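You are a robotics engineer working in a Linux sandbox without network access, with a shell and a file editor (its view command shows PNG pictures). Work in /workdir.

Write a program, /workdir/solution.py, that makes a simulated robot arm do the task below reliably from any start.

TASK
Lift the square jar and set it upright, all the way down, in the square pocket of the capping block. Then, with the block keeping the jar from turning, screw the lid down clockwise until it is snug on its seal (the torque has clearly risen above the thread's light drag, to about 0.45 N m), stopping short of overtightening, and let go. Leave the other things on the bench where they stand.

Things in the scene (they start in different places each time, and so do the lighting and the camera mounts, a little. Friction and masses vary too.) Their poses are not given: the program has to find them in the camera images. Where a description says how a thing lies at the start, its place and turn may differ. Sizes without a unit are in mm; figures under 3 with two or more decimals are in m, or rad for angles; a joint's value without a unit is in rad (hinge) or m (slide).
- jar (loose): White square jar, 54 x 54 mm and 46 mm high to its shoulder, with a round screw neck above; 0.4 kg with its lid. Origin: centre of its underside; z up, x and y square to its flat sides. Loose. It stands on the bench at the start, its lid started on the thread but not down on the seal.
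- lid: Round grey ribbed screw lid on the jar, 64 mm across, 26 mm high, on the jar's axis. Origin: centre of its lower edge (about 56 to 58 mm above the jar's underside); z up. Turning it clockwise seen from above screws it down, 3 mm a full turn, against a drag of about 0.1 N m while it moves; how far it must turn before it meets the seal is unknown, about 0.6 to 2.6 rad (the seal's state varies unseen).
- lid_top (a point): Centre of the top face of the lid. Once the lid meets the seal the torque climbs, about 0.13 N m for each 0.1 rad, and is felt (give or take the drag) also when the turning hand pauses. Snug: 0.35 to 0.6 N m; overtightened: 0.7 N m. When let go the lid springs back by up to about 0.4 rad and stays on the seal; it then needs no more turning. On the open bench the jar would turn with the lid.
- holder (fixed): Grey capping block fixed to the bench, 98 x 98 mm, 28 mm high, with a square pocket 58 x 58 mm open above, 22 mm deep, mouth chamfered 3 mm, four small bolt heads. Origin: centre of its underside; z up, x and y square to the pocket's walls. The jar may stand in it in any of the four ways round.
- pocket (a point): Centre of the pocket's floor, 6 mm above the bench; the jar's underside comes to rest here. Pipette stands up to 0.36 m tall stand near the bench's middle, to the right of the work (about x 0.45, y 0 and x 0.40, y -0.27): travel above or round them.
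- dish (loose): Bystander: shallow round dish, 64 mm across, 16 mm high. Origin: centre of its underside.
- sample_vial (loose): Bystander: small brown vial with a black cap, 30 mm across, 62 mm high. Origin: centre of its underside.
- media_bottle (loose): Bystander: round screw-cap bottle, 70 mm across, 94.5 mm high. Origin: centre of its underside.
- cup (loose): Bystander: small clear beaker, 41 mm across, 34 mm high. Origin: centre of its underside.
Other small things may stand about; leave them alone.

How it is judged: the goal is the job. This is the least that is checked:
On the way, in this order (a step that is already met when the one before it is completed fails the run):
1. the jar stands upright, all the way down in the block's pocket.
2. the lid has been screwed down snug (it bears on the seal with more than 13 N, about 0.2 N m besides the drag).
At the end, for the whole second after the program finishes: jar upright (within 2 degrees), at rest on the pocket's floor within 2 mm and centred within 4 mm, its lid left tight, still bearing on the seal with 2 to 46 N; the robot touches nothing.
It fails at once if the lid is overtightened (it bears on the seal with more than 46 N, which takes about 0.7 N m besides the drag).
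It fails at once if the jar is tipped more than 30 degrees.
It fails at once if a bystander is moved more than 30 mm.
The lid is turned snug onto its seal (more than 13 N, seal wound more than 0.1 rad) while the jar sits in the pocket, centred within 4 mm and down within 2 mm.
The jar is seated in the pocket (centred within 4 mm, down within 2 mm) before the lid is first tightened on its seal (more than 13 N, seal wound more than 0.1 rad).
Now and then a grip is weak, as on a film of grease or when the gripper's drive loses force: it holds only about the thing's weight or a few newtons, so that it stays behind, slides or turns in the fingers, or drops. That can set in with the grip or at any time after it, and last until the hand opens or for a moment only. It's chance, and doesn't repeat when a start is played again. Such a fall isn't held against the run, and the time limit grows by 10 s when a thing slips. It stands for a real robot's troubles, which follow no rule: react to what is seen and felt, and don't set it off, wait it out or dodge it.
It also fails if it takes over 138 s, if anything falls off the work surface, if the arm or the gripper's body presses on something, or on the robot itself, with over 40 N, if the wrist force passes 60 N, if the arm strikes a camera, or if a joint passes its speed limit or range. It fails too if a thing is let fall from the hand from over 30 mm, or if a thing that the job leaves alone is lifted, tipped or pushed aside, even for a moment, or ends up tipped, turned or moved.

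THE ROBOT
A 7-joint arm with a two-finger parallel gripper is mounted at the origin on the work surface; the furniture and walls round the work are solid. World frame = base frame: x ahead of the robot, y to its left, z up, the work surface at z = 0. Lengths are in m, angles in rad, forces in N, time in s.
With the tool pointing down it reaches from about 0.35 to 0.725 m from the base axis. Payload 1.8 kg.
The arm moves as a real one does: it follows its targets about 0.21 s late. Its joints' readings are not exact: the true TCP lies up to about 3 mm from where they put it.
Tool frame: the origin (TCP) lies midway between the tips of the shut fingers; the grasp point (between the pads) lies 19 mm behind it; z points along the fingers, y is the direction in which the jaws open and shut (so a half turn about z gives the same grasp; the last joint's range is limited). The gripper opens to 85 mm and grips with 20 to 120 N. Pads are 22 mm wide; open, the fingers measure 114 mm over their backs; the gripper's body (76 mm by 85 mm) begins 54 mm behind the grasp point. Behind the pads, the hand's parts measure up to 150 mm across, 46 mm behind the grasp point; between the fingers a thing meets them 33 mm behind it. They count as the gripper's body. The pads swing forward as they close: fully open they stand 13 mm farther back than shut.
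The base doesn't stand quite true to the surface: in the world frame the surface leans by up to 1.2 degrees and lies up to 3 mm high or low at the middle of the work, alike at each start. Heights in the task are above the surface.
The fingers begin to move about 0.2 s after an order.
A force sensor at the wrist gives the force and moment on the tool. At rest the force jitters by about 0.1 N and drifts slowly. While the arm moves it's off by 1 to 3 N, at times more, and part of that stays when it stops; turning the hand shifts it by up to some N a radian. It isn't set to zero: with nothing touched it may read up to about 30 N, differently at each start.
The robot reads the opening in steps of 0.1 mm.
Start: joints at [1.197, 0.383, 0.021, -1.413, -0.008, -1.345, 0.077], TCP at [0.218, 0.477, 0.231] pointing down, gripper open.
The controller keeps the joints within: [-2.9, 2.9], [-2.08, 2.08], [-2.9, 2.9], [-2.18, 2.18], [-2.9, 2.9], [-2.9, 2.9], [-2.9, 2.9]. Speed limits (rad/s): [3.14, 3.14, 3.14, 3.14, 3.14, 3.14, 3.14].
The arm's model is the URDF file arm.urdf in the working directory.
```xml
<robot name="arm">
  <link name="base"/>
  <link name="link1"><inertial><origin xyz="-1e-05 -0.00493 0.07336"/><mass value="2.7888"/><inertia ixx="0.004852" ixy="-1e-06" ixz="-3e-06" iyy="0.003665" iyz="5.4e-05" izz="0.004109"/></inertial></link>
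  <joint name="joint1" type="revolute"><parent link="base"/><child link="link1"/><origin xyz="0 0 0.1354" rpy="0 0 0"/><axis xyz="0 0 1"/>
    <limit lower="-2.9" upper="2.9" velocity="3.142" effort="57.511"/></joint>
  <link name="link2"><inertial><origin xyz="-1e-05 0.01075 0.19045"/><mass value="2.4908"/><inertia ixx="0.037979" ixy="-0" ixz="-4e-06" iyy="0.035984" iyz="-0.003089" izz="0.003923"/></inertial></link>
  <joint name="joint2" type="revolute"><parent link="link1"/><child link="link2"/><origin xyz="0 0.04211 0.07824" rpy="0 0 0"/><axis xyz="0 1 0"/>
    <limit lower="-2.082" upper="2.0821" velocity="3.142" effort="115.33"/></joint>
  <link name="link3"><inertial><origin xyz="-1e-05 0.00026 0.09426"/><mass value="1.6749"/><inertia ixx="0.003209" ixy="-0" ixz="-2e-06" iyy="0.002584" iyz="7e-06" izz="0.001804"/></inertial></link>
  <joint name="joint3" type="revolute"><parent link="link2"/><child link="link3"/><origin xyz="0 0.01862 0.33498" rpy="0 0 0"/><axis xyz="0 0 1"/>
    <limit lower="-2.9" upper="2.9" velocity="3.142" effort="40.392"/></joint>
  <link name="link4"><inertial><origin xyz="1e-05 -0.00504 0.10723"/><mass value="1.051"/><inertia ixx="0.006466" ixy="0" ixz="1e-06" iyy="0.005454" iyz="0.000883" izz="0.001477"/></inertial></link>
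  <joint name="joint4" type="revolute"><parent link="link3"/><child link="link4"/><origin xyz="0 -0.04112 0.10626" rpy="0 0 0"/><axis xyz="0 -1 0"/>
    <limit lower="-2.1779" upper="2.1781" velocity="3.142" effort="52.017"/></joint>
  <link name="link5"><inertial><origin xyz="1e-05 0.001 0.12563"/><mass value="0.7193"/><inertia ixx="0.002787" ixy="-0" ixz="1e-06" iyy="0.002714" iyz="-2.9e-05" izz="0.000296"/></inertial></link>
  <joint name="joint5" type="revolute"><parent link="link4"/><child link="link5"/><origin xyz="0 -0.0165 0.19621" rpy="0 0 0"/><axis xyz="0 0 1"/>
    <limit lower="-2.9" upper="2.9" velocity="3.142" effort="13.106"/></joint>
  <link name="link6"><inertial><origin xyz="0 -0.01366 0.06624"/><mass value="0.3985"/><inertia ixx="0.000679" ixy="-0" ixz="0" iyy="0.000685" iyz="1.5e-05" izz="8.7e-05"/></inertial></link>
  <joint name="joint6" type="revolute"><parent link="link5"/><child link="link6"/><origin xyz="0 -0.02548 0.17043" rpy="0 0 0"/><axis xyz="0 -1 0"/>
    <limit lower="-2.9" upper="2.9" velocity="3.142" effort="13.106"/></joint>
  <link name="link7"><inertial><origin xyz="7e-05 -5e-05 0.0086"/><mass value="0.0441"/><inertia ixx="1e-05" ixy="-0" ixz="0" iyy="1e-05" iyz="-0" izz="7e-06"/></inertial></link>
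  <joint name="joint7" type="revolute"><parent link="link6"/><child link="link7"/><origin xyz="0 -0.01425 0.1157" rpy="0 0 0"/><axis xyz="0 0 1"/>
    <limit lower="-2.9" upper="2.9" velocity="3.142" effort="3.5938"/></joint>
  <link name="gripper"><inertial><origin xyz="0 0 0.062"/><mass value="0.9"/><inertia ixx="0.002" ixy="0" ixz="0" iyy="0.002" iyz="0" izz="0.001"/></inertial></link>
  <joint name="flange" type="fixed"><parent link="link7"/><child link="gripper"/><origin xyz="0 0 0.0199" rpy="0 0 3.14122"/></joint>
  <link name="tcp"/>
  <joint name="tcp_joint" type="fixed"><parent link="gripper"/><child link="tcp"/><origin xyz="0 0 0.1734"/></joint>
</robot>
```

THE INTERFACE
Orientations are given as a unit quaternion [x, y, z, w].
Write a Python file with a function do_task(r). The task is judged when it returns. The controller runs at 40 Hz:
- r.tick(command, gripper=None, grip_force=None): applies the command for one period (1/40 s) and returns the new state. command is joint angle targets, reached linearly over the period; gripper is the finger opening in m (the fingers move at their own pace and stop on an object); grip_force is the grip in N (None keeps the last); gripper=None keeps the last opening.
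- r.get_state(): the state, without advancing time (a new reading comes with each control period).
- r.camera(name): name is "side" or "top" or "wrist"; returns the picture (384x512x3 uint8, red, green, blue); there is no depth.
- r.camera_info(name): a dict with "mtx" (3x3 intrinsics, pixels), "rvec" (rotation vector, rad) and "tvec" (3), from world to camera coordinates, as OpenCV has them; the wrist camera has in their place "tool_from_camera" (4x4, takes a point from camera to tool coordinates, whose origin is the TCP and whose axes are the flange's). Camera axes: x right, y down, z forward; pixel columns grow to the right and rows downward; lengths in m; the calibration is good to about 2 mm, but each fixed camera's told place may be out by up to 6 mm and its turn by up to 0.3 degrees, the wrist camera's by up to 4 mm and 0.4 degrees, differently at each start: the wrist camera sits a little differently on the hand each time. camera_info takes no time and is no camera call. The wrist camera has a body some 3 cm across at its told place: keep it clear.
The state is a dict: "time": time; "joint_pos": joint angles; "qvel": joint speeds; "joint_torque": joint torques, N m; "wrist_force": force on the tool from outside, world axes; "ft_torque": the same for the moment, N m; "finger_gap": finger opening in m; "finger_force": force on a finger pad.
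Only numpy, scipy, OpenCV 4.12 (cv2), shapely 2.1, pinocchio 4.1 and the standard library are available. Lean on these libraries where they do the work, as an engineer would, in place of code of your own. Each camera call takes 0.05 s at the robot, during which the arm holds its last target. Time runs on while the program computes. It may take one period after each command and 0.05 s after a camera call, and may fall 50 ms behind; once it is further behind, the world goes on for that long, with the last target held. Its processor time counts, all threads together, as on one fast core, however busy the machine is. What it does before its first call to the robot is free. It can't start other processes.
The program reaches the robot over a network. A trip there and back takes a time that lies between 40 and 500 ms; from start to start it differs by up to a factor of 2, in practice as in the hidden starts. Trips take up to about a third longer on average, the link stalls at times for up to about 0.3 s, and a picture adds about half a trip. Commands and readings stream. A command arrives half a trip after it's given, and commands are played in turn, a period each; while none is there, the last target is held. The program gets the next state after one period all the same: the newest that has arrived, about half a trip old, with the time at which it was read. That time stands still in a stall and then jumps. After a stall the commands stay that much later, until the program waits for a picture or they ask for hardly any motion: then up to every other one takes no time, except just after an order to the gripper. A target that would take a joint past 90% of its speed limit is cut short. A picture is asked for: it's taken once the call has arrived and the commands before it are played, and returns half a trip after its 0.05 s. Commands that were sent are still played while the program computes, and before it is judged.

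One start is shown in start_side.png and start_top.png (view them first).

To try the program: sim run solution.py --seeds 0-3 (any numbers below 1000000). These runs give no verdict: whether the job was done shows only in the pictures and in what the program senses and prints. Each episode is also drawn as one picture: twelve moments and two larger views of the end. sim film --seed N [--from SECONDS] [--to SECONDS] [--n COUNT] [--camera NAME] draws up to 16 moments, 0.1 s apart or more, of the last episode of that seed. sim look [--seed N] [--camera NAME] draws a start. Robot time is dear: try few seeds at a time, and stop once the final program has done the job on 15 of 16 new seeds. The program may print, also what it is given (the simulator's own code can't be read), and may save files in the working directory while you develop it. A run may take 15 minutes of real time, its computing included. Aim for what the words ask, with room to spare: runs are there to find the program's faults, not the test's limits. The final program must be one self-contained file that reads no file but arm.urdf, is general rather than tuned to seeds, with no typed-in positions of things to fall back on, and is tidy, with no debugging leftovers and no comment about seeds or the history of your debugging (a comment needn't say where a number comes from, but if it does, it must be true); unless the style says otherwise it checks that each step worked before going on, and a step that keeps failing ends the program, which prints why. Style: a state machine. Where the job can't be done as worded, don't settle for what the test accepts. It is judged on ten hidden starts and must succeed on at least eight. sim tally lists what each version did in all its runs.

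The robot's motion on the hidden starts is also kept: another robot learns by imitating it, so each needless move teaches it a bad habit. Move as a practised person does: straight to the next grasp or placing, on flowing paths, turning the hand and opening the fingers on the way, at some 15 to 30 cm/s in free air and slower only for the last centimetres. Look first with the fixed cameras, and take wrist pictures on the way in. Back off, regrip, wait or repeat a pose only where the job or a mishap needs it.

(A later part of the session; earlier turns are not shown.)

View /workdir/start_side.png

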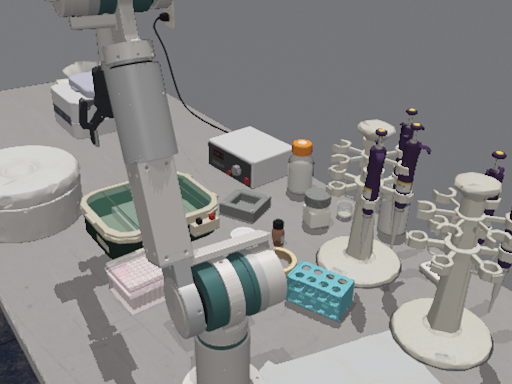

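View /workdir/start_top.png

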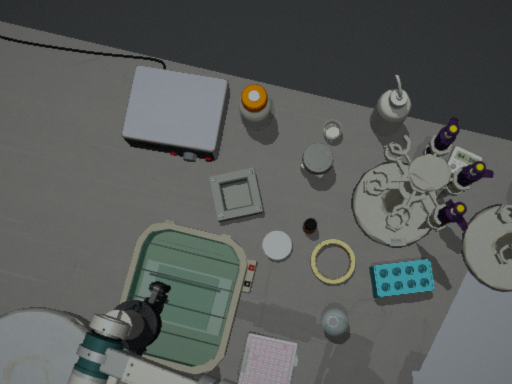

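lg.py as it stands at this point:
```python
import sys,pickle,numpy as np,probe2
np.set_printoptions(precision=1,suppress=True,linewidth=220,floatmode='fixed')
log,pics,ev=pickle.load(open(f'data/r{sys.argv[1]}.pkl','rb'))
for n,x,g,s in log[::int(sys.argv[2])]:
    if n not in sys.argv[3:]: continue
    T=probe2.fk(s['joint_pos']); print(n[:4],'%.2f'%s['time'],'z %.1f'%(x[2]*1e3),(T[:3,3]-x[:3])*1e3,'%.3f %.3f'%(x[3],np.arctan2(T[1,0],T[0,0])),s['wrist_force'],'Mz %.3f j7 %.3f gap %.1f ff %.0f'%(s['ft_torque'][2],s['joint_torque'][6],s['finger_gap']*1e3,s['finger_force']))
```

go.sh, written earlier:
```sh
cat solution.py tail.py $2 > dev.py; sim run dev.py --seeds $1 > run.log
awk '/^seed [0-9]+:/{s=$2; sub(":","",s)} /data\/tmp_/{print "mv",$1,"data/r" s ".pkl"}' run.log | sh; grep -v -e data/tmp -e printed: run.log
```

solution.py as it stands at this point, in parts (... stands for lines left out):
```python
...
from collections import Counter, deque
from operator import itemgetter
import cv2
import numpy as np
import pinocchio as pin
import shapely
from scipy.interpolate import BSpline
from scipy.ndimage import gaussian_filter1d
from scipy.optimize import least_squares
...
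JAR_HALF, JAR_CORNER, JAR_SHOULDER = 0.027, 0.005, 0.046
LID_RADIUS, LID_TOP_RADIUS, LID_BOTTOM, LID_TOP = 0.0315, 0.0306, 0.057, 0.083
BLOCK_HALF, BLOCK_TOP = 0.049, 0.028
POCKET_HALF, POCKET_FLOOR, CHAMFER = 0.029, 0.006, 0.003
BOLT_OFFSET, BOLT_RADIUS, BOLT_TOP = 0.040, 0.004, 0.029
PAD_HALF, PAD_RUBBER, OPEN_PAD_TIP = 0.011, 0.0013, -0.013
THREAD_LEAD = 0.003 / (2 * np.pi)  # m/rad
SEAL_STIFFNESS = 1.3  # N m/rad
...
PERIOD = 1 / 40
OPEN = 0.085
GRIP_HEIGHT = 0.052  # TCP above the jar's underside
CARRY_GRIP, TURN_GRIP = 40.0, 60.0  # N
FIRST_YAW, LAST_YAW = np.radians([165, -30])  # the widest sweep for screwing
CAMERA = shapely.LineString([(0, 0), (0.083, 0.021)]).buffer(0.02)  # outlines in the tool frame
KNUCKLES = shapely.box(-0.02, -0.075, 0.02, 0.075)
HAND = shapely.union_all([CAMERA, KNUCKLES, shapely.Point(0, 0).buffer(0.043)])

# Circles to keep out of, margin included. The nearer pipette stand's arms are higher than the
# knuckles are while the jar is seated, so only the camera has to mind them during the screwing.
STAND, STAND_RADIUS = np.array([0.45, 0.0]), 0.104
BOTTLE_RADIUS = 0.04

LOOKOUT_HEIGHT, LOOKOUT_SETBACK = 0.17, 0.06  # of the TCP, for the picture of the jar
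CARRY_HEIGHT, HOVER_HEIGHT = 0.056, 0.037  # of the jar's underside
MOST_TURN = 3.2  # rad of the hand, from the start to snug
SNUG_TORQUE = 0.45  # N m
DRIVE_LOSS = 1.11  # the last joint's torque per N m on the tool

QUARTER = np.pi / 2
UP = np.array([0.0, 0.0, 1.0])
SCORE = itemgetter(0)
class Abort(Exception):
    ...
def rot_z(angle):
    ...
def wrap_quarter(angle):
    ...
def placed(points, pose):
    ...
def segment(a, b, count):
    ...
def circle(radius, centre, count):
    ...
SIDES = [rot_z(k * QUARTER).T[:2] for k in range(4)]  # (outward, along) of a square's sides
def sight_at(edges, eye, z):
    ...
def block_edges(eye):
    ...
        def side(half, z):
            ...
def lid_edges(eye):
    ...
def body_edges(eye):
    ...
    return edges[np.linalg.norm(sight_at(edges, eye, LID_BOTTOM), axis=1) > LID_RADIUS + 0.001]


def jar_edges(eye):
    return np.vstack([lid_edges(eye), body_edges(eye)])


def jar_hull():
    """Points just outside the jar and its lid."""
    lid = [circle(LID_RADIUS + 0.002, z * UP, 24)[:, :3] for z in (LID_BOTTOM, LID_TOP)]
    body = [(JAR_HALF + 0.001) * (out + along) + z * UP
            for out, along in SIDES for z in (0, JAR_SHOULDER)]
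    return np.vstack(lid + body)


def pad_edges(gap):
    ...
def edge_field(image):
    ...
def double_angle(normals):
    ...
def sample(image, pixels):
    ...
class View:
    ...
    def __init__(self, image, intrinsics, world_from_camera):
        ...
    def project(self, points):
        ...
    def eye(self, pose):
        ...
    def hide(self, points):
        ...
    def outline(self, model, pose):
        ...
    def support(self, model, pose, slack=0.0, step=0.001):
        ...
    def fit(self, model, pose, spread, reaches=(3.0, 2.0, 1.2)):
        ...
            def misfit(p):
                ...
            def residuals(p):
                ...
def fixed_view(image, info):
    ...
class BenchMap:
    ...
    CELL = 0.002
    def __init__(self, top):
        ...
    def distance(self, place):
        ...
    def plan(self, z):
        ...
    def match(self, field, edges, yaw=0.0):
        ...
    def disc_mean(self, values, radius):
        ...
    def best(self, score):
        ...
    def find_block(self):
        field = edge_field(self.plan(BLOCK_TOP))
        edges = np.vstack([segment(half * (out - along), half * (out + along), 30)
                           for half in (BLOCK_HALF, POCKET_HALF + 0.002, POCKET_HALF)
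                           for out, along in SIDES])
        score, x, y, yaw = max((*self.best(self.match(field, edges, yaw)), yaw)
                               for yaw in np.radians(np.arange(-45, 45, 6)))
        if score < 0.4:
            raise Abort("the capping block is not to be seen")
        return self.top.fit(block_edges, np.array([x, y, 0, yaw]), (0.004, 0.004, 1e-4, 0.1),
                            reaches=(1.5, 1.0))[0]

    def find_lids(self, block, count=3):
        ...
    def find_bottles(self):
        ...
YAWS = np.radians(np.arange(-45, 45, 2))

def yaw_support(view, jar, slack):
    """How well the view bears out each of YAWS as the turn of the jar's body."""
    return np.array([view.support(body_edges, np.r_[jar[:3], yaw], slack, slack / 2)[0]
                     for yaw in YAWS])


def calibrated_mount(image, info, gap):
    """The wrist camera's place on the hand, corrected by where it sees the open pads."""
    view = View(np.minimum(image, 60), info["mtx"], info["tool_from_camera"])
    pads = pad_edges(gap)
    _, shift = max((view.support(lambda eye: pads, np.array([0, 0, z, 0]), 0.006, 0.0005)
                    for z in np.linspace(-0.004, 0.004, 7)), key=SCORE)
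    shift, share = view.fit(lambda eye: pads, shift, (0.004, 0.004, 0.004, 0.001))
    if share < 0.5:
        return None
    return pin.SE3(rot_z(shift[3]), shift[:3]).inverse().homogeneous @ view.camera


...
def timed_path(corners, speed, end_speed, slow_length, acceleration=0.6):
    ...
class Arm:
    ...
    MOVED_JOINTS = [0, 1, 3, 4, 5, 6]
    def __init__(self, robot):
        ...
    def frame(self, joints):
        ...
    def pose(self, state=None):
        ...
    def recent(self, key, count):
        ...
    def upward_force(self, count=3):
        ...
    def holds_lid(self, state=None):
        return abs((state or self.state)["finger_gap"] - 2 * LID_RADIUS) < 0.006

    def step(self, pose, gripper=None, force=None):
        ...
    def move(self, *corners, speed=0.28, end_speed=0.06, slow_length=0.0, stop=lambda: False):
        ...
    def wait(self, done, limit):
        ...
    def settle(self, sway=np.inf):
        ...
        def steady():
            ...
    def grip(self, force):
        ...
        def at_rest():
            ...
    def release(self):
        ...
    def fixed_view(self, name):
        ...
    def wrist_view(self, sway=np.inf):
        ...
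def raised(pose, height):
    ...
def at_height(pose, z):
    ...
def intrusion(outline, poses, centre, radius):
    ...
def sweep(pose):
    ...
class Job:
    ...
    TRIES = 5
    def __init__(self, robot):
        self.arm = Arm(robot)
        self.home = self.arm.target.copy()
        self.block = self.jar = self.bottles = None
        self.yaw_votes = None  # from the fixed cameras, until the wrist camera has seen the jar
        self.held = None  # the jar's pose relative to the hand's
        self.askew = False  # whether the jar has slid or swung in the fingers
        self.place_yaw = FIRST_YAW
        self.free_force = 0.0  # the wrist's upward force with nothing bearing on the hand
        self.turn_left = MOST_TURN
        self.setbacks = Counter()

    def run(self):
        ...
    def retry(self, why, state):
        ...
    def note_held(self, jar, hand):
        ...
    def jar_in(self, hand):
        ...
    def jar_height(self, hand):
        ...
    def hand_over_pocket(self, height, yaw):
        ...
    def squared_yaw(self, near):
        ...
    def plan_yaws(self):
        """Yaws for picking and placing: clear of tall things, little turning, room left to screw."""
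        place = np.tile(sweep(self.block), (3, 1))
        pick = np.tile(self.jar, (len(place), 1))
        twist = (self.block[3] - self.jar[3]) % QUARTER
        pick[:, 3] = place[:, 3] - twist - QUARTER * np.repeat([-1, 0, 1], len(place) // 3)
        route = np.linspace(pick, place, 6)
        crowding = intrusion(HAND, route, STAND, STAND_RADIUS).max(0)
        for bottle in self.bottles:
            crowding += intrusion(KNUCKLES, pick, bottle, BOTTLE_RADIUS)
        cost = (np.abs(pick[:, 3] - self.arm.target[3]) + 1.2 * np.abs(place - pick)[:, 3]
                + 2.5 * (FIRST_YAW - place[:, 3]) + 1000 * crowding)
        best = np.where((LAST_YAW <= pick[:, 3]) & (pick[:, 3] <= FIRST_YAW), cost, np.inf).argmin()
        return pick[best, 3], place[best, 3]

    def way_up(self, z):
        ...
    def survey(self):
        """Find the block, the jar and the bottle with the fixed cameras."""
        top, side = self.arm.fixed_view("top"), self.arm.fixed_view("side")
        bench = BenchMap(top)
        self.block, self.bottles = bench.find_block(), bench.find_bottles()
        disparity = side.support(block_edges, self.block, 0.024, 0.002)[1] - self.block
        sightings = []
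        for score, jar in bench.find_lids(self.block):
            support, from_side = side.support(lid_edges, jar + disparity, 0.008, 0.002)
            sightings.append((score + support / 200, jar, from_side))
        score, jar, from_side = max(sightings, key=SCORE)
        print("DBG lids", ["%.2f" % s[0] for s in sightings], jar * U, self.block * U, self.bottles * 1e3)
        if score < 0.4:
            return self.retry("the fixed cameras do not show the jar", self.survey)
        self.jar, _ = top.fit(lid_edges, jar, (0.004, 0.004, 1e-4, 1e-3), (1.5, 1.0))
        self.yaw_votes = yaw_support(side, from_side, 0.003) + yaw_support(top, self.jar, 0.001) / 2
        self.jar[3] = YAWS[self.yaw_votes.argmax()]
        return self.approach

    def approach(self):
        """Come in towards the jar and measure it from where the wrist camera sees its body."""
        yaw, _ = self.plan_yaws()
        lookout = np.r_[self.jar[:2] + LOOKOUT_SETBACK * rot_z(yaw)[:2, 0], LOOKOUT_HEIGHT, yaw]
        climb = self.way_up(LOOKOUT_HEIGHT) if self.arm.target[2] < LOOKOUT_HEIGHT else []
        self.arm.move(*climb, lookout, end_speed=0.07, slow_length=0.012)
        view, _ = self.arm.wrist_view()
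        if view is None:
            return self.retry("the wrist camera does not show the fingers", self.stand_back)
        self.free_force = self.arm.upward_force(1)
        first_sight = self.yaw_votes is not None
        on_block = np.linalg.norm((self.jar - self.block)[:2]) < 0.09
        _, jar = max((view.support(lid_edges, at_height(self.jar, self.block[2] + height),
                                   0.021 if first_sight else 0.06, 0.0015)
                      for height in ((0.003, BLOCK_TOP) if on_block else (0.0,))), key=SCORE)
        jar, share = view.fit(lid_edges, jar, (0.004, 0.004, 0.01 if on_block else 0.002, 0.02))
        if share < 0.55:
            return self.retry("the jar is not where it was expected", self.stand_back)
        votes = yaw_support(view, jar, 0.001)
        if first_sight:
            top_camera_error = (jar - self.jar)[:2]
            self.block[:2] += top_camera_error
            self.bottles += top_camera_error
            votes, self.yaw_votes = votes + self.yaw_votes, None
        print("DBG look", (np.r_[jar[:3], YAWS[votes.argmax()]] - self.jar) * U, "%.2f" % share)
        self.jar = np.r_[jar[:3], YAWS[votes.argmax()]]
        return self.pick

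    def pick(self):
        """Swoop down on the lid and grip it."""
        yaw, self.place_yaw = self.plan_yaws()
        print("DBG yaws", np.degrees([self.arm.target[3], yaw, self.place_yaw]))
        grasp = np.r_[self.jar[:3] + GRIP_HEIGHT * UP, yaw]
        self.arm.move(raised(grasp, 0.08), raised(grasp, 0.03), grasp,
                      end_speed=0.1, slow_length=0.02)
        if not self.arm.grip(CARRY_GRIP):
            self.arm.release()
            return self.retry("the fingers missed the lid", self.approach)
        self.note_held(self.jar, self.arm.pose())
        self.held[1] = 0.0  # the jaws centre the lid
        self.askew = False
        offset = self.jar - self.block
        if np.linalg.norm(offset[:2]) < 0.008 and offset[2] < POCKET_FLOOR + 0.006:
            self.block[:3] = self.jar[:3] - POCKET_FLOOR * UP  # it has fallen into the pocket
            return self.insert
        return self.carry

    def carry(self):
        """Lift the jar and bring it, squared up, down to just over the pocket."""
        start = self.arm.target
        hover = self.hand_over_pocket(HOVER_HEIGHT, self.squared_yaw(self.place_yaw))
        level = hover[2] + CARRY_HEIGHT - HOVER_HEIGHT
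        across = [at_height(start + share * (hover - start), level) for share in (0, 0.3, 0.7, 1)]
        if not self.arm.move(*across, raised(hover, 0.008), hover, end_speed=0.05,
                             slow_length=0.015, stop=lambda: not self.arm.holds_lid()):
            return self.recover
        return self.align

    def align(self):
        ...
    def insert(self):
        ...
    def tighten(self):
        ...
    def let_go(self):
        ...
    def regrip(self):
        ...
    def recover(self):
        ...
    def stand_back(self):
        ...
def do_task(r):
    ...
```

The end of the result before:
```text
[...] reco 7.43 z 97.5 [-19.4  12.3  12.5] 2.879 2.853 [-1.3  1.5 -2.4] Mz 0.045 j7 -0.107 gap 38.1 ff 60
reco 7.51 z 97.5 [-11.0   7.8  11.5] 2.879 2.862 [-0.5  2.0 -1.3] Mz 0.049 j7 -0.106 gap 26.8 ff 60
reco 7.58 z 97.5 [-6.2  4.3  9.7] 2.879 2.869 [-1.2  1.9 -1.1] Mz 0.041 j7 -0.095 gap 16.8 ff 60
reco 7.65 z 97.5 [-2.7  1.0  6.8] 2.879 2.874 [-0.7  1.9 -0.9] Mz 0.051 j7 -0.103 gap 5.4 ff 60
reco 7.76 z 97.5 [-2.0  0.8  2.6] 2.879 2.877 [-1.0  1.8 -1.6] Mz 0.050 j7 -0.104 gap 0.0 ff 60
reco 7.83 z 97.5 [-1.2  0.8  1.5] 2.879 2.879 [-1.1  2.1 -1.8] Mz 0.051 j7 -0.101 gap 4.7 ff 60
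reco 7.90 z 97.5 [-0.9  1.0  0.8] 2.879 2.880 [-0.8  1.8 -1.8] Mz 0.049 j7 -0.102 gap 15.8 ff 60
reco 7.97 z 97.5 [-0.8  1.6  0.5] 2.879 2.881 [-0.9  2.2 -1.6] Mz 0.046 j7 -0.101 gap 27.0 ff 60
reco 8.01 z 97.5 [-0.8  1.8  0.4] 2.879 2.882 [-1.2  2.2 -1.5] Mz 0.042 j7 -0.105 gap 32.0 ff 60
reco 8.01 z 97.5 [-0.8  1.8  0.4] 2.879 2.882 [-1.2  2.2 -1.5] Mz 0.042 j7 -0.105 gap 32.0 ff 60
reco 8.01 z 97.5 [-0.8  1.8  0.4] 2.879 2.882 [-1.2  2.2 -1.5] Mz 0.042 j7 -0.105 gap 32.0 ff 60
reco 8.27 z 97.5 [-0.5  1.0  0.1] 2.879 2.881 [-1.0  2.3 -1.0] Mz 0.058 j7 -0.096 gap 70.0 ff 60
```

```bash
cd /workdir; cat > t8.py <<'E'
import sys,pickle,glob
from solution import *
np.set_printoptions(precision=2,suppress=True)
for f in sorted(glob.glob('data/r*.pkl')):
    log,pics,ev=pickle.load(open(f,'rb')); top=fixed_view(*pics[0][1:3]); side=fixed_view(*pics[1][1:3]); B=BenchMap(top); b=B.find_block()
    dis=side.support(block_edges,b,.024,.002)[1]-b; o=[]
    for sc,j in B.find_lids(b,3):
        su,js=side.support(lid_edges,j+dis,.008,.002); e=side.eye(js); e=np.r_[e[:2]/np.linalg.norm(e[:2]),0]; t=np.cross(UP,e)
        lum=lambda z:np.median(sample(side.image,side.project(js[:3]+.029*e+np.linspace(-.015,.015,9)[:,None,None]*t+(z+np.linspace(-.005,.005,3))[None,:,None]*UP)))
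        o.append('%s %.2f lid%3.0f body%3.0f r%.2f'%(j[:2],sc,su,yaw_support(side,js,.003).max(),lum(.025)/lum(.069)))
    print(f[5:-4],' | '.join(o))
E
python3 t8.py
```

```text
r0 [0.47 0.42] 0.58 lid103 body 36 r1.77 | [0.58 0.2 ] 0.35 lid 12 body 20 r0.76 | [0.68 0.06] 0.14 lid 13 body 10 r0.98
r1 [0.54 0.16] 0.57 lid 69 body 62 r1.73 | [0.45 0.28] 0.34 lid 13 body 18 r1.16 | [0.48 0.23] 0.13 lid  2 body  1 r0.67
r10 [0.46 0.27] 0.51 lid 75 body 56 r1.41 | [0.58 0.19] 0.30 lid  4 body 30 r0.72 | [0.64 0.17] 0.22 lid 19 body 15 r0.84
r11 [0.44 0.28] 0.73 lid 89 body 51 r1.62 | [0.67 0.06] 0.02 lid  3 body  4 r1.06 | [ 0.64 -0.06] -0.01 lid 12 body 21 r1.16
r15 [0.4  0.27] 0.70 lid 10 body 26 r1.40 | [0.59 0.31] 0.61 lid 60 body 59 r1.74 | [0.52 0.2 ] 0.33 lid -6 body 13 r1.02
r2 [0.55 0.3 ] 0.56 lid 61 body 66 r1.79 | [ 0.34 -0.08] 0.21 lid 28 body 23 r1.09 | [0.49 0.17] 0.21 lid 17 body 17 r1.67
r21 [0.53 0.3 ] 0.55 lid 59 body 53 r1.79 | [0.48 0.2 ] 0.33 lid  9 body 25 r1.01 | [0.35 0.25] 0.31 lid 15 body 19 r1.11
r28 [0.45 0.37] 0.60 lid 98 body 61 r1.64 | [0.35 0.26] 0.35 lid 11 body 22 r1.28 | [0.58 0.17] 0.33 lid 17 body 19 r0.88
r29 [0.49 0.29] 0.50 lid 84 body 56 r1.60 | [0.47 0.16] 0.41 lid 12 body  8 r1.01 | [0.49 0.23] 0.18 lid  5 body -0 r1.00
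r3 [0.57 0.18] 0.70 lid 76 body 62 r1.65 | [0.49 0.3 ] 0.39 lid  7 body 16 r1.36 | [0.36 0.24] 0.31 lid 31 body 21 r1.05
r31 [0.64 0.19] 0.71 lid 44 body 52 r1.04 | [0.37 0.24] 0.65 lid 19 body 19 r1.05 | [ 0.52 -0.07] 0.29 lid 15 body  3 r0.99
r35 [0.45 0.18] 0.61 lid 80 body 62 r1.65 | [0.46 0.32] 0.38 lid -3 body 15 r1.00 | [0.37 0.25] 0.31 lid 21 body 23 r2.25
r36 [0.44 0.32] 0.55 lid 93 body 69 r1.80 | [0.36 0.24] 0.41 lid 15 body 13 r0.69 | [0.49 0.18] 0.32 lid  6 body 33 r1.03
r4 [0.51 0.32] 0.55 lid 91 body 71 r1.74 | [0.41 0.28] 0.38 lid 10 body 46 r1.45 | [0.47 0.16] 0.35 lid 16 body 37 r1.00
r40 [0.49 0.24] 0.70 lid 89 body 64 r1.81 | [0.4  0.28] 0.54 lid  2 body 30 r1.15 | [0.46 0.44] 0.34 lid 14 body 16 r2.08
r41 [0.48 0.35] 0.47 lid 90 body 68 r1.78 | [0.51 0.24] 0.34 lid 14 body 12 r1.07 | [0.57 0.25] 0.21 lid 19 body 26 r0.59
r42 [0.58 0.3 ] 0.64 lid 89 body 69 r1.84 | [0.32 0.26] 0.60 lid  9 body 12 r1.03 | [0.47 0.16] 0.28 lid 10 body  9 r1.33
r43 [0.44 0.28] 0.80 lid 72 body 38 r1.54 | [0.26 0.24] 0.53 lid 16 body  6 r1.22 | [0.55 0.2 ] 0.38 lid 39 body 18 r0.68
r5 [0.63 0.17] 0.54 lid 49 body 63 r1.13 | [0.37 0.25] 0.53 lid 43 body 17 r2.98 | [0.44 0.33] 0.44 lid 15 body 34 r1.03
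r6 [0.48 0.4 ] 0.66 lid 88 body 70 r1.79 | [0.33 0.25] 0.53 lid 16 body 16 r1.29 | [0.46 0.2 ] 0.31 lid  1 body 16 r1.29
r7 [0.5  0.22] 0.57 lid100 body 43 r1.67 | [0.46 0.34] 0.40 lid 16 body 20 r0.99 | [0.36 0.24] 0.28 lid 38 body 14 r2.36
```

```bash
cd /workdir; python3 - <<'E'
s=open('solution.py').read()
def rep(a,b):
    global s
    assert a in s,a
    s=s.replace(a,b)
rep('''            sightings.append((score + support / 200, jar, from_side))
        score, jar, from_side = max''','''            votes = yaw_support(side, from_side, 0.003)
            sightings.append((score + (support + votes.max()) / 200, jar, votes))
        score, jar, votes = max''')
rep('''        if score < 0.4:
            return self.retry("the fixed cameras do not show the jar"''','''        if score < 0.9:
            return self.retry("the fixed cameras show no upright jar"''')
rep("self.yaw_votes = yaw_support(side, from_side, 0.003) +","self.yaw_votes = votes +")
rep('''        if share < 0.55:
            return self.retry("the jar is not where it was expected"''','''        if share < 0.55 or not -0.012 < jar[2] - self.block[2] < BLOCK_TOP + 0.012:
            return self.retry("the jar does not stand where it was expected"''')
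rep("0.056, 0.037","0.048, 0.037")
rep("raised(hover, 0.008), hover","raised(hover, 0.005), hover")
open('solution.py','w').write(s)
E
t(){ echo "STATE,AT,LEN='$2',$3,$4" | cat - inj.py > inj1.py; bash go.sh $1 inj1.py | grep -v -e "1 run" -e axis; }
t 44 align 14 12; bash go.sh 5,23,25 | grep -v drawn
```

```text
seed 44: ran (22.47 s, 0.79 s of it while the program computed)
  peaks (forces smoothed over 0.04 s; joint_speed as a share of its limit): {'wrist_N': 15.31, 'joint_speed': 0.8}
    DBG lids ['1.14', '0.41', '0.51'] [536. 308.   0.   0.] [591.4 206.4  -0.   18.8] [[686. 276.]]
    DBG look [-3.2 -5.6 -0.6  4. ] 0.90
    DBG yaws [135.2 139.2 165. ]
    INJECT align 14
    DBG align [ -1.7   4.1 -19.9  -3.7] 0.45 [-2.4  2.9 -1.1 -0.2] 0.81 [585.8 203.8  -1.1  18.6] [ 3.3  3.6  1.5 -0.7]
    10.5 s: the jar or the pocket is not clear in the picture
    14.2 s: the jar slipped in the fingers
    16.4 s: the jar does not stand where it was expected
    Stopped: the capping block is not to be seen
    survey@0.0 approach@0.0 pick@4.7 carry@7.0 align@8.6 carry@10.5 align@11.3 recover@13.1 approach@14.2 stand_back@16.4
seed 44 drawn, picture: /workdir/pics/film_37_44.png
seed 5: ran (20.78 s, 0.53 s of it while the program computed)
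  peaks (forces smoothed over 0.04 s; joint_speed as a share of its limit): {'wrist_N': 9.71, 'joint_speed': 0.32}
    DBG lids ['1.10', '0.83', '0.68'] [626. 172.   0.   0.] [454.6 338.4  -0.   -9.1] [[658. 280.]]
    DBG look [ 0.9  0.5 -2.1  0. ] 0.91
    DBG yaws [107.1 107.1 165. ]
    DBG align [ 2.  -0.8 -1.5  1.5] 0.81 [-0.6 -3.3 -0.9  0. ] 0.90 [454.9 335.6  -0.9  -9.1] [ 0.1 -0.   0.3  0. ]
    DBG seat 5.5 [ 0.9 -0.   2.6  0. ] [  -1.6    0.2  -54.5 -172.6]
    DBG axis [455.2 335.2  -0.9  -9.1]
    Done: the jar is seated and its lid was tightened to 0.46 N m
    survey@0.0 approach@0.0 pick@4.6 carry@6.7 align@8.7 insert@9.6 tighten@12.3 let_go@17.5
seed 23: ran (22.69 s, 0.52 s of it while the program computed)
  peaks (forces smoothed over 0.04 s; joint_speed as a share of its limit): {'wrist_N': 10.4, 'joint_speed': 0.47}
    DBG lids ['1.13', '0.51', '0.35'] [564. 280.   0.   0.] [505.9 164.1   0.  -15.8] [[658. 218.]]
    DBG look [-2.4  4.6  0.4 -8. ] 0.79
    DBG yaws [ 84.8  82.8 132. ]
    DBG align [ 1.6 -2.5 -3.1 -0.5] 0.82 [ 1.  -2.8 -1.8 -0.1] 0.85 [504.5 165.9  -1.8 -15.9] [0.1 0.5 0.5 0.1]
    DBG seat 5.3 [ 0.9 -0.3  2.6  0.1] [  -3.1    0.5  -56.  -148.4]
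    DBG axis [504.2 166.1  -1.8 -15.9]
    Done: the jar is seated and its lid was tightened to 0.44 N m
    survey@0.0 approach@0.0 pick@4.6 carry@6.8 align@8.4 insert@9.7 tighten@12.4 let_go@19.3
seed 25: ran (21.91 s, 0.48 s of it while the program computed)
  peaks (forces smoothed over 0.04 s; joint_speed as a share of its limit): {'wrist_N': 10.09, 'joint_speed': 0.55}
    DBG lids ['1.49', '0.42', '0.30'] [514. 284.   0.   0.] [504.5 155.6   0.   -5. ] [[666. 266.]]
    DBG look [ 2.9  1.3 -1.6  0. ] 0.93
    DBG yaws [128. 131. 117.]
    DBG align [ 1.1 -3.2 -0.6  1.4] 0.77 [ 0.5 -3.2 -1.4 -0.4] 0.92 [507.9 153.7  -1.4  -5.3] [-0.1 -0.1 -0.1 -0. ]
    DBG seat 4.8 [ 0.5 -0.1  2.6 -0.1] [  -3.1    0.5  -53.3 -120.6]
    DBG axis [508.4 154.2  -1.4  -5.3]
    Done: the jar is seated and its lid was tightened to 0.45 N m
    survey@0.0 approach@0.0 pick@3.8 carry@5.9 align@7.5 insert@8.9 tighten@11.5 let_go@18.3
3 run
```

```bash
cd /workdir; python3 - <<'E'
import pickle,cv2,numpy as np
log,pics,ev=pickle.load(open('data/r44.pkl','rb')); I=[np.clip(p[1]*1.4,0,255).astype('u1') for p in pics[2:8]]
cv2.imwrite('pics/a.png',np.vstack([np.hstack(I[:3]),np.hstack(I[3:])])[...,::-1])
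E
python3 lg.py 44 4 align carry recover | cut -c1-100 | tail -50
```

View /workdir/pics/a.png

```text
carr 7.66 z 100.8 [-22.6  42.3 -48.5] 2.616 2.427 [-0.4 -1.1  7.7] Mz 0.030 j7 -0.102 gap 62.9 ff 60
carr 7.83 z 100.9 [-33.5  61.5 -48.6] 2.702 2.427 [-0.4 -0.8  7.5] Mz 0.019 j7 -0.111 gap 62.9 ff 60
carr 7.92 z 100.9 [-43.4  76.2 -48.4] 2.772 2.426 [ 2.3 -0.4  1.4] Mz 0.024 j7 -0.108 gap 62.9 ff 60
carr 8.03 z 100.8 [-55.8  84.5 -45.0] 2.821 2.428 [-0.4 -1.5 -4.9] Mz 0.039 j7 -0.113 gap 62.9 ff 60
carr 8.11 z 100.3 [-58.1  91.9 -33.3] 2.852 2.440 [-1.4 -0.5 -3.9] Mz 0.030 j7 -0.100 gap 62.9 ff 60
carr 8.21 z 98.9 [-52.4  91.9 -15.8] 2.869 2.474 [-1.0 -0.2 -0.8] Mz 0.027 j7 -0.114 gap 62.9 ff 60
carr 8.28 z 95.4 [-48.1  84.1  -5.3] 2.876 2.516 [ 0.4 -2.5 -2.5] Mz 0.020 j7 -0.110 gap 62.9 ff 60
carr 8.38 z 91.6 [-38.5  67.0   3.1] 2.877 2.589 [-0.6 -1.1 -2.9] Mz 0.026 j7 -0.110 gap 62.9 ff 60
carr 8.52 z 90.0 [-24.5  42.0   8.4] 2.877 2.695 [-1.6 -2.3 -4.1] Mz 0.027 j7 -0.108 gap 62.9 ff 60
alig 8.61 z 89.9 [-15.5  26.2  10.9] 2.877 2.757 [-0.3 -1.5 -2.8] Mz 0.025 j7 -0.102 gap 62.9 ff 60
alig 8.71 z 89.9 [-7.8 11.8 11.6] 2.877 2.810 [ 0.5 -4.3 -2.9] Mz 0.018 j7 -0.099 gap 62.9 ff 60
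alig 8.78 z 89.9 [-5.8  8.3 11.0] 2.877 2.832 [-1.0 -2.5 -2.9] Mz 0.018 j7 -0.101 gap 62.9 ff 60
alig 8.79 z 89.9 [-5.4  7.6 10.9] 2.877 2.838 [-1.3 -2.6 -3.6] Mz 0.005 j7 -0.095 gap 62.9 ff 60
alig 8.89 z 89.9 [-2.7  2.0  9.6] 2.877 2.862 [-1.0 -2.3 -2.8] Mz 0.008 j7 -0.098 gap 62.9 ff 60
alig 9.05 z 89.9 [-1.5 -0.6  5.0] 2.877 2.874 [-1.4 -3.3 -2.2] Mz 0.005 j7 -0.109 gap 62.9 ff 60
alig 9.17 z 89.9 [-0.0  1.5  2.7] 2.877 2.880 [-0.6 -3.0 -2.2] Mz -0.006 j7 -0.094 gap 62.9 ff 60
alig 9.27 z 89.9 [-0.3  4.1  1.7] 2.877 2.883 [-1.3 -3.0 -2.1] Mz 0.007 j7 -0.099 gap 62.9 ff 60
alig 9.43 z 89.9 [0.5 2.0 1.3] 2.877 2.883 [-0.2 -2.8 -2.7] Mz 0.015 j7 -0.045 gap 62.9 ff 60
alig 9.51 z 89.9 [0.2 1.2 0.7] 2.877 2.880 [-0.8 -2.9 -3.1] Mz 0.012 j7 0.011 gap 62.9 ff 60
alig 9.59 z 89.9 [1.6 0.3 1.5] 2.877 2.874 [-4.3 -5.9  0.9] Mz 0.005 j7 0.064 gap 67.5 ff 60
alig 9.73 z 89.9 [2.4 2.5 0.9] 2.877 2.866 [-0.6 -1.8  1.2] Mz -0.083 j7 -0.116 gap 67.5 ff 60
carr 10.61 z 90.1 [3.3 3.6 1.3] 2.877 2.864 [2.0 1.5 7.5] Mz -0.047 j7 -0.106 gap 58.2 ff 60
carr 10.66 z 91.9 [ 3.4  3.6 -0.5] 2.877 2.864 [2.2 1.3 7.3] Mz -0.051 j7 -0.100 gap 58.2 ff 60
carr 10.76 z 96.2 [ 3.4  3.6 -4.9] 2.877 2.864 [2.3 1.5 7.1] Mz -0.050 j7 -0.093 gap 58.2 ff 60
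carr 10.90 z 98.3 [ 3.3  3.6 -6.9] 2.877 2.864 [2.1 1.5 7.1] Mz -0.046 j7 -0.091 gap 58.2 ff 60
carr 11.01 z 95.1 [ 3.3  3.6 -3.7] 2.877 2.864 [2.1 1.4 7.2] Mz -0.047 j7 -0.095 gap 58.2 ff 60
carr 11.11 z 91.3 [3.3 3.6 0.0] 2.877 2.864 [2.4 1.7 7.4] Mz -0.046 j7 -0.103 gap 58.2 ff 60
carr 11.22 z 90.0 [3.4 3.6 1.4] 2.877 2.864 [2.3 1.3 7.4] Mz -0.050 j7 -0.096 gap 58.2 ff 60
alig 11.32 z 89.9 [3.3 3.6 1.5] 2.877 2.864 [2.5 1.5 7.3] Mz -0.056 j7 -0.110 gap 58.2 ff 60
alig 11.42 z 89.9 [2.4 5.1 2.5] 2.877 2.863 [3.6 4.7 4.4] Mz -0.005 j7 -0.112 gap 55.3 ff 60
alig 11.52 z 89.9 [4.3 3.5 5.5] 2.877 2.863 [4.1 0.6 8.8] Mz -0.294 j7 -0.185 gap 40.1 ff 60
alig 11.62 z 89.9 [7.6 3.2 8.2] 2.877 2.861 [7.1 0.0 8.5] Mz -0.389 j7 -0.348 gap 24.3 ff 60
alig 11.72 z 89.9 [8.8 3.5 8.5] 2.877 2.860 [ 4.7  0.2 13.8] Mz -0.390 j7 -0.338 gap 20.9 ff 60
alig 11.82 z 89.9 [9.2 3.6 8.4] 2.877 2.860 [ 3.5 -0.1 15.1] Mz -0.365 j7 -0.328 gap 20.9 ff 60
alig 11.89 z 89.9 [9.4 3.6 8.3] 2.877 2.860 [ 3.6  0.2 16.4] Mz -0.366 j7 -0.315 gap 20.9 ff 60
alig 11.99 z 89.9 [9.5 3.6 8.2] 2.877 2.860 [ 3.1 -0.2 16.5] Mz -0.360 j7 -0.321 gap 20.9 ff 60
alig 12.11 z 89.9 [9.6 3.6 8.2] 2.877 2.860 [ 3.1 -0.2 16.5] Mz -0.366 j7 -0.320 gap 20.9 ff 60
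alig 12.21 z 89.9 [9.6 3.6 8.2] 2.877 2.860 [ 3.1 -0.1 16.6] Mz -0.369 j7 -0.321 gap 20.9 ff 60
alig 12.26 z 89.9 [9.6 3.6 8.2] 2.877 2.860 [ 2.9 -0.2 16.7] Mz -0.370 j7 -0.320 gap 20.9 ff 60
alig 12.33 z 89.9 [9.6 3.6 8.2] 2.877 2.860 [ 2.9 -0.4 16.7] Mz -0.364 j7 -0.329 gap 20.9 ff 60
reco 13.16 z 89.9 [9.6 3.6 8.2] 2.877 2.860 [ 3.4 -0.2 16.4] Mz -0.357 j7 -0.322 gap 20.9 ff 60
reco 13.28 z 89.9 [9.6 3.6 8.2] 2.877 2.860 [ 3.1 -0.4 16.3] Mz -0.359 j7 -0.326 gap 20.9 ff 60
reco 13.36 z 89.9 [9.6 3.6 8.2] 2.877 2.860 [ 3.4 -0.4 16.6] Mz -0.357 j7 -0.320 gap 20.9 ff 60
reco 13.41 z 89.9 [9.6 3.6 8.2] 2.877 2.860 [ 3.0 -0.4 16.6] Mz -0.354 j7 -0.325 gap 20.9 ff 60
reco 13.41 z 89.9 [9.6 3.6 8.2] 2.877 2.860 [ 3.0 -0.4 16.6] Mz -0.354 j7 -0.325 gap 20.9 ff 60
reco 13.63 z 89.9 [9.6 3.6 8.2] 2.877 2.860 [ 3.5 -0.4 16.4] Mz -0.358 j7 -0.317 gap 20.9 ff 60
reco 13.78 z 89.9 [9.6 3.6 8.2] 2.877 2.861 [ 3.6 -0.2 14.8] Mz -0.276 j7 -0.325 gap 21.5 ff 60
reco 13.88 z 89.9 [10.1 -5.6  7.0] 2.877 2.867 [ 0.4 -3.3 17.4] Mz -0.010 j7 -0.139 gap 35.5 ff 60
reco 13.97 z 89.9 [  9.3 -10.7   5.7] 2.877 2.858 [-0.8 -3.3  8.2] Mz -0.031 j7 -0.137 gap 47.9 ff 6
reco 14.07 z 89.9 [  7.4 -11.7   3.0] 2.877 2.856 [ 0.0 -4.8  2.4] Mz 0.006 j7 -0.100 gap 62.7 ff 60
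```

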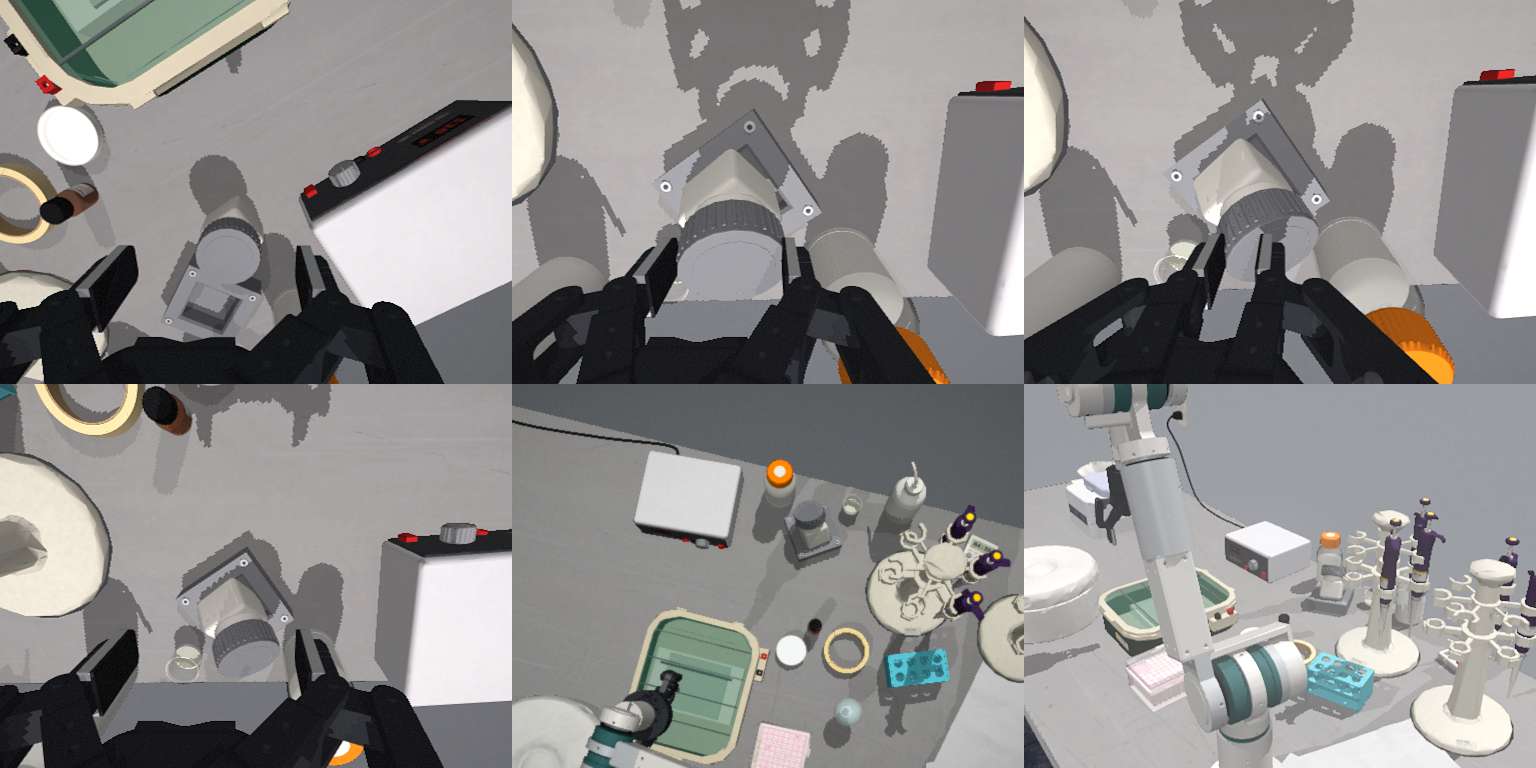

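```bash
cd /workdir; python3 - <<'E'
s=open('solution.py').read()
def rep(a,b):
    global s
    assert a in s,a
    s=s.replace(a,b)
rep('''def jar_hull(''','''def leaning(model, lean):
    """The model tipped about the middle of the lid by the rotation vector `lean`."""
    turn, pivot = pin.exp3(lean), (LID_BOTTOM + LID_TOP) / 2 * UP

    def edges(eye):
        upright = model((eye - pivot) @ turn + pivot)
        return np.c_[(upright[:, :3] - pivot) @ turn.T + pivot, upright[:, 3:] @ turn.T]
    return edges


def jar_hull(''')
rep('''def calibrated_mount(''','''def find_jar(view, guess, block, slack):
    """The jar near `guess`: on the bench, or on, in or leaning in the block.

    Returns its pose, without the yaw, and its lean; None if it is not there.
    """
    upright = np.zeros(3)
    cases = [(guess, 0.0, upright, slack)]
    if np.linalg.norm((guess - block)[:2]) < BLOCK_HALF + slack:
        cases += [(block, POCKET_FLOOR, upright, 0.009), (block, BLOCK_TOP, upright, 0.048)]
        for out, along in np.array(SIDES) @ rot_z(block[3]).T:
            cases += [(block + np.r_[0.055 * angle * out, 0], height, angle * along, 0.012)
                      for angle in (0.2, 0.4) for height in (0.012, 0.02)]
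    _, jar, lean, height = max(
        ((*view.support(leaning(lid_edges, lean), np.r_[place[:2], block[2] + height, 0], reach,
                        0.0015), lean, height) for place, height, lean, reach in cases), key=SCORE)
    jar, share = view.fit(leaning(lid_edges, lean), jar,
                          (0.004, 0.004, 0.006 if height else 0.002, 0.02))
    if share < 0.55 or abs(jar[2] - block[2] - height) > 0.012:
        return None
    return jar, lean


def calibrated_mount(''')
a=s.index("        on_block = np.linalg"); b=s.index('''            return self.retry("the jar does not stand''')
s=s[:a]+'''        found = find_jar(view, self.jar, self.block, 0.021 if first_sight else 0.06)
        if found is None:
'''+s[b:]
rep('''        votes = yaw_support(view, jar, 0.001)
        if first''','''        jar, self.lean = found
        print("DBG lean", self.lean * 57.3, (jar - self.block) * U)
        votes = yaw_support(view, jar, 0.001)
        if first''')
rep("self.jar = np.r_[jar[:3], YAWS[votes.argmax()]]","self.jar = np.r_[jar[:3], self.block[3] if self.lean.any() else YAWS[votes.argmax()]]")
rep('''        self.held = None ''','''        self.lean = np.zeros(3)  # of a jar that fell askew into the pocket's mouth
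        self.held = None ''')
rep('''        best = np.where((LAST''','''        # Jaws that close along a lean set the jar upright.
        cost += 100 * np.abs(self.lean[0] * np.sin(pick[:, 3]) - self.lean[1] * np.cos(pick[:, 3]))
        best = np.where((LAST''')
rep('''        if np.linalg.norm(offset[:2]) < 0.008 and offset[2] < POCKET_FLOOR + 0.006:''','''        if (not self.lean.any() and np.linalg.norm(offset[:2]) < 0.008
                and offset[2] < POCKET_FLOOR + 0.006):''')
rep('''return abs((state or self.state)["finger_gap"] - 2 * LID_RADIUS) < 0.006''','''return 0.060 < (state or self.state)["finger_gap"] < 0.071''')
open('solution.py','w').write(s)
E
t(){ echo "STATE,AT,LEN='$2',$3,$4" | cat - inj.py > inj1.py; bash go.sh $1 inj1.py | grep -v -e "[12] run" -e axis -e lids; }
t 44,45 align 14 12; t 46 align 4 16
```

```text
seed 44: stopped at 5.06 s: the program stopped with an error, or used up its computing time (5.06 s, 0.46 s of it while the program computed)
  peaks (forces smoothed over 0.04 s; joint_speed as a share of its limit): {'wrist_N': 1.3, 'joint_speed': 0.44}
    Traceback (most recent call last):
      File "/workdir/dev.py", line 885, in do_task
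        try: _do(R)
             ~~~^^^
      File "/workdir/dev.py", line 860, in do_task
        Job(r).run()
        ~~~~~~~~~~^^
      File "/workdir/dev.py", line 879, in _run
        R.name=state.__name__; t=self.arm.state['time']; state=state()
                                                               ~~~~~^^
      File "/workdir/dev.py", line 673, in approach
        print("DBG look", (np.r_[jar[:3], YAWS[votes.argmax()]] - self.jar) * U, "%.2f" % share)
                                                                                          ^^^^^
    NameError: name 'share' is not defined
    DBG lean [0. 0. 0.] [-59.6  94.7  -0.5 -18.8]
    survey@0.0
seed 45: stopped at 4.43 s: the program stopped with an error, or used up its computing time (4.43 s, 0.45 s of it while the program computed)
  peaks (forces smoothed over 0.04 s; joint_speed as a share of its limit): {'wrist_N': 1.5, 'joint_speed': 0.35}
    Traceback (most recent call last):
      File "/workdir/dev.py", line 885, in do_task
        try: _do(R)
             ~~~^^^
      File "/workdir/dev.py", line 860, in do_task
        Job(r).run()
        ~~~~~~~~~~^^
      File "/workdir/dev.py", line 879, in _run
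        R.name=state.__name__; t=self.arm.state['time']; state=state()
                                                               ~~~~~^^
      File "/workdir/dev.py", line 673, in approach
        print("DBG look", (np.r_[jar[:3], YAWS[votes.argmax()]] - self.jar) * U, "%.2f" % share)
                                                                                          ^^^^^
    NameError: name 'share' is not defined
    DBG lean [0. 0. 0.] [-46.8 165.    0.5 -12.6]
    survey@0.0
seed 44 drawn, picture: /workdir/pics/film_42_44.png
seed 45 drawn, picture: /workdir/pics/film_42_45.png
seed 46: stopped at 4.43 s: the program stopped with an error, or used up its computing time (4.43 s, 0.43 s of it while the program computed)
  peaks (forces smoothed over 0.04 s; joint_speed as a share of its limit): {'wrist_N': 1.32, 'joint_speed': 0.38}
    Traceback (most recent call last):
      File "/workdir/dev.py", line 885, in do_task
        try: _do(R)
             ~~~^^^
      File "/workdir/dev.py", line 860, in do_task
        Job(r).run()
        ~~~~~~~~~~^^
      File "/workdir/dev.py", line 879, in _run
        R.name=state.__name__; t=self.arm.state['time']; state=state()
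                                                               ~~~~~^^
      File "/workdir/dev.py", line 673, in approach
        print("DBG look", (np.r_[jar[:3], YAWS[votes.argmax()]] - self.jar) * U, "%.2f" % share)
                                                                                          ^^^^^
    NameError: name 'share' is not defined
    DBG lean [0. 0. 0.] [  3.9 179.5  -0.8  -5. ]
    survey@0.0
seed 46 drawn, picture: /workdir/pics/film_43_46.png
```

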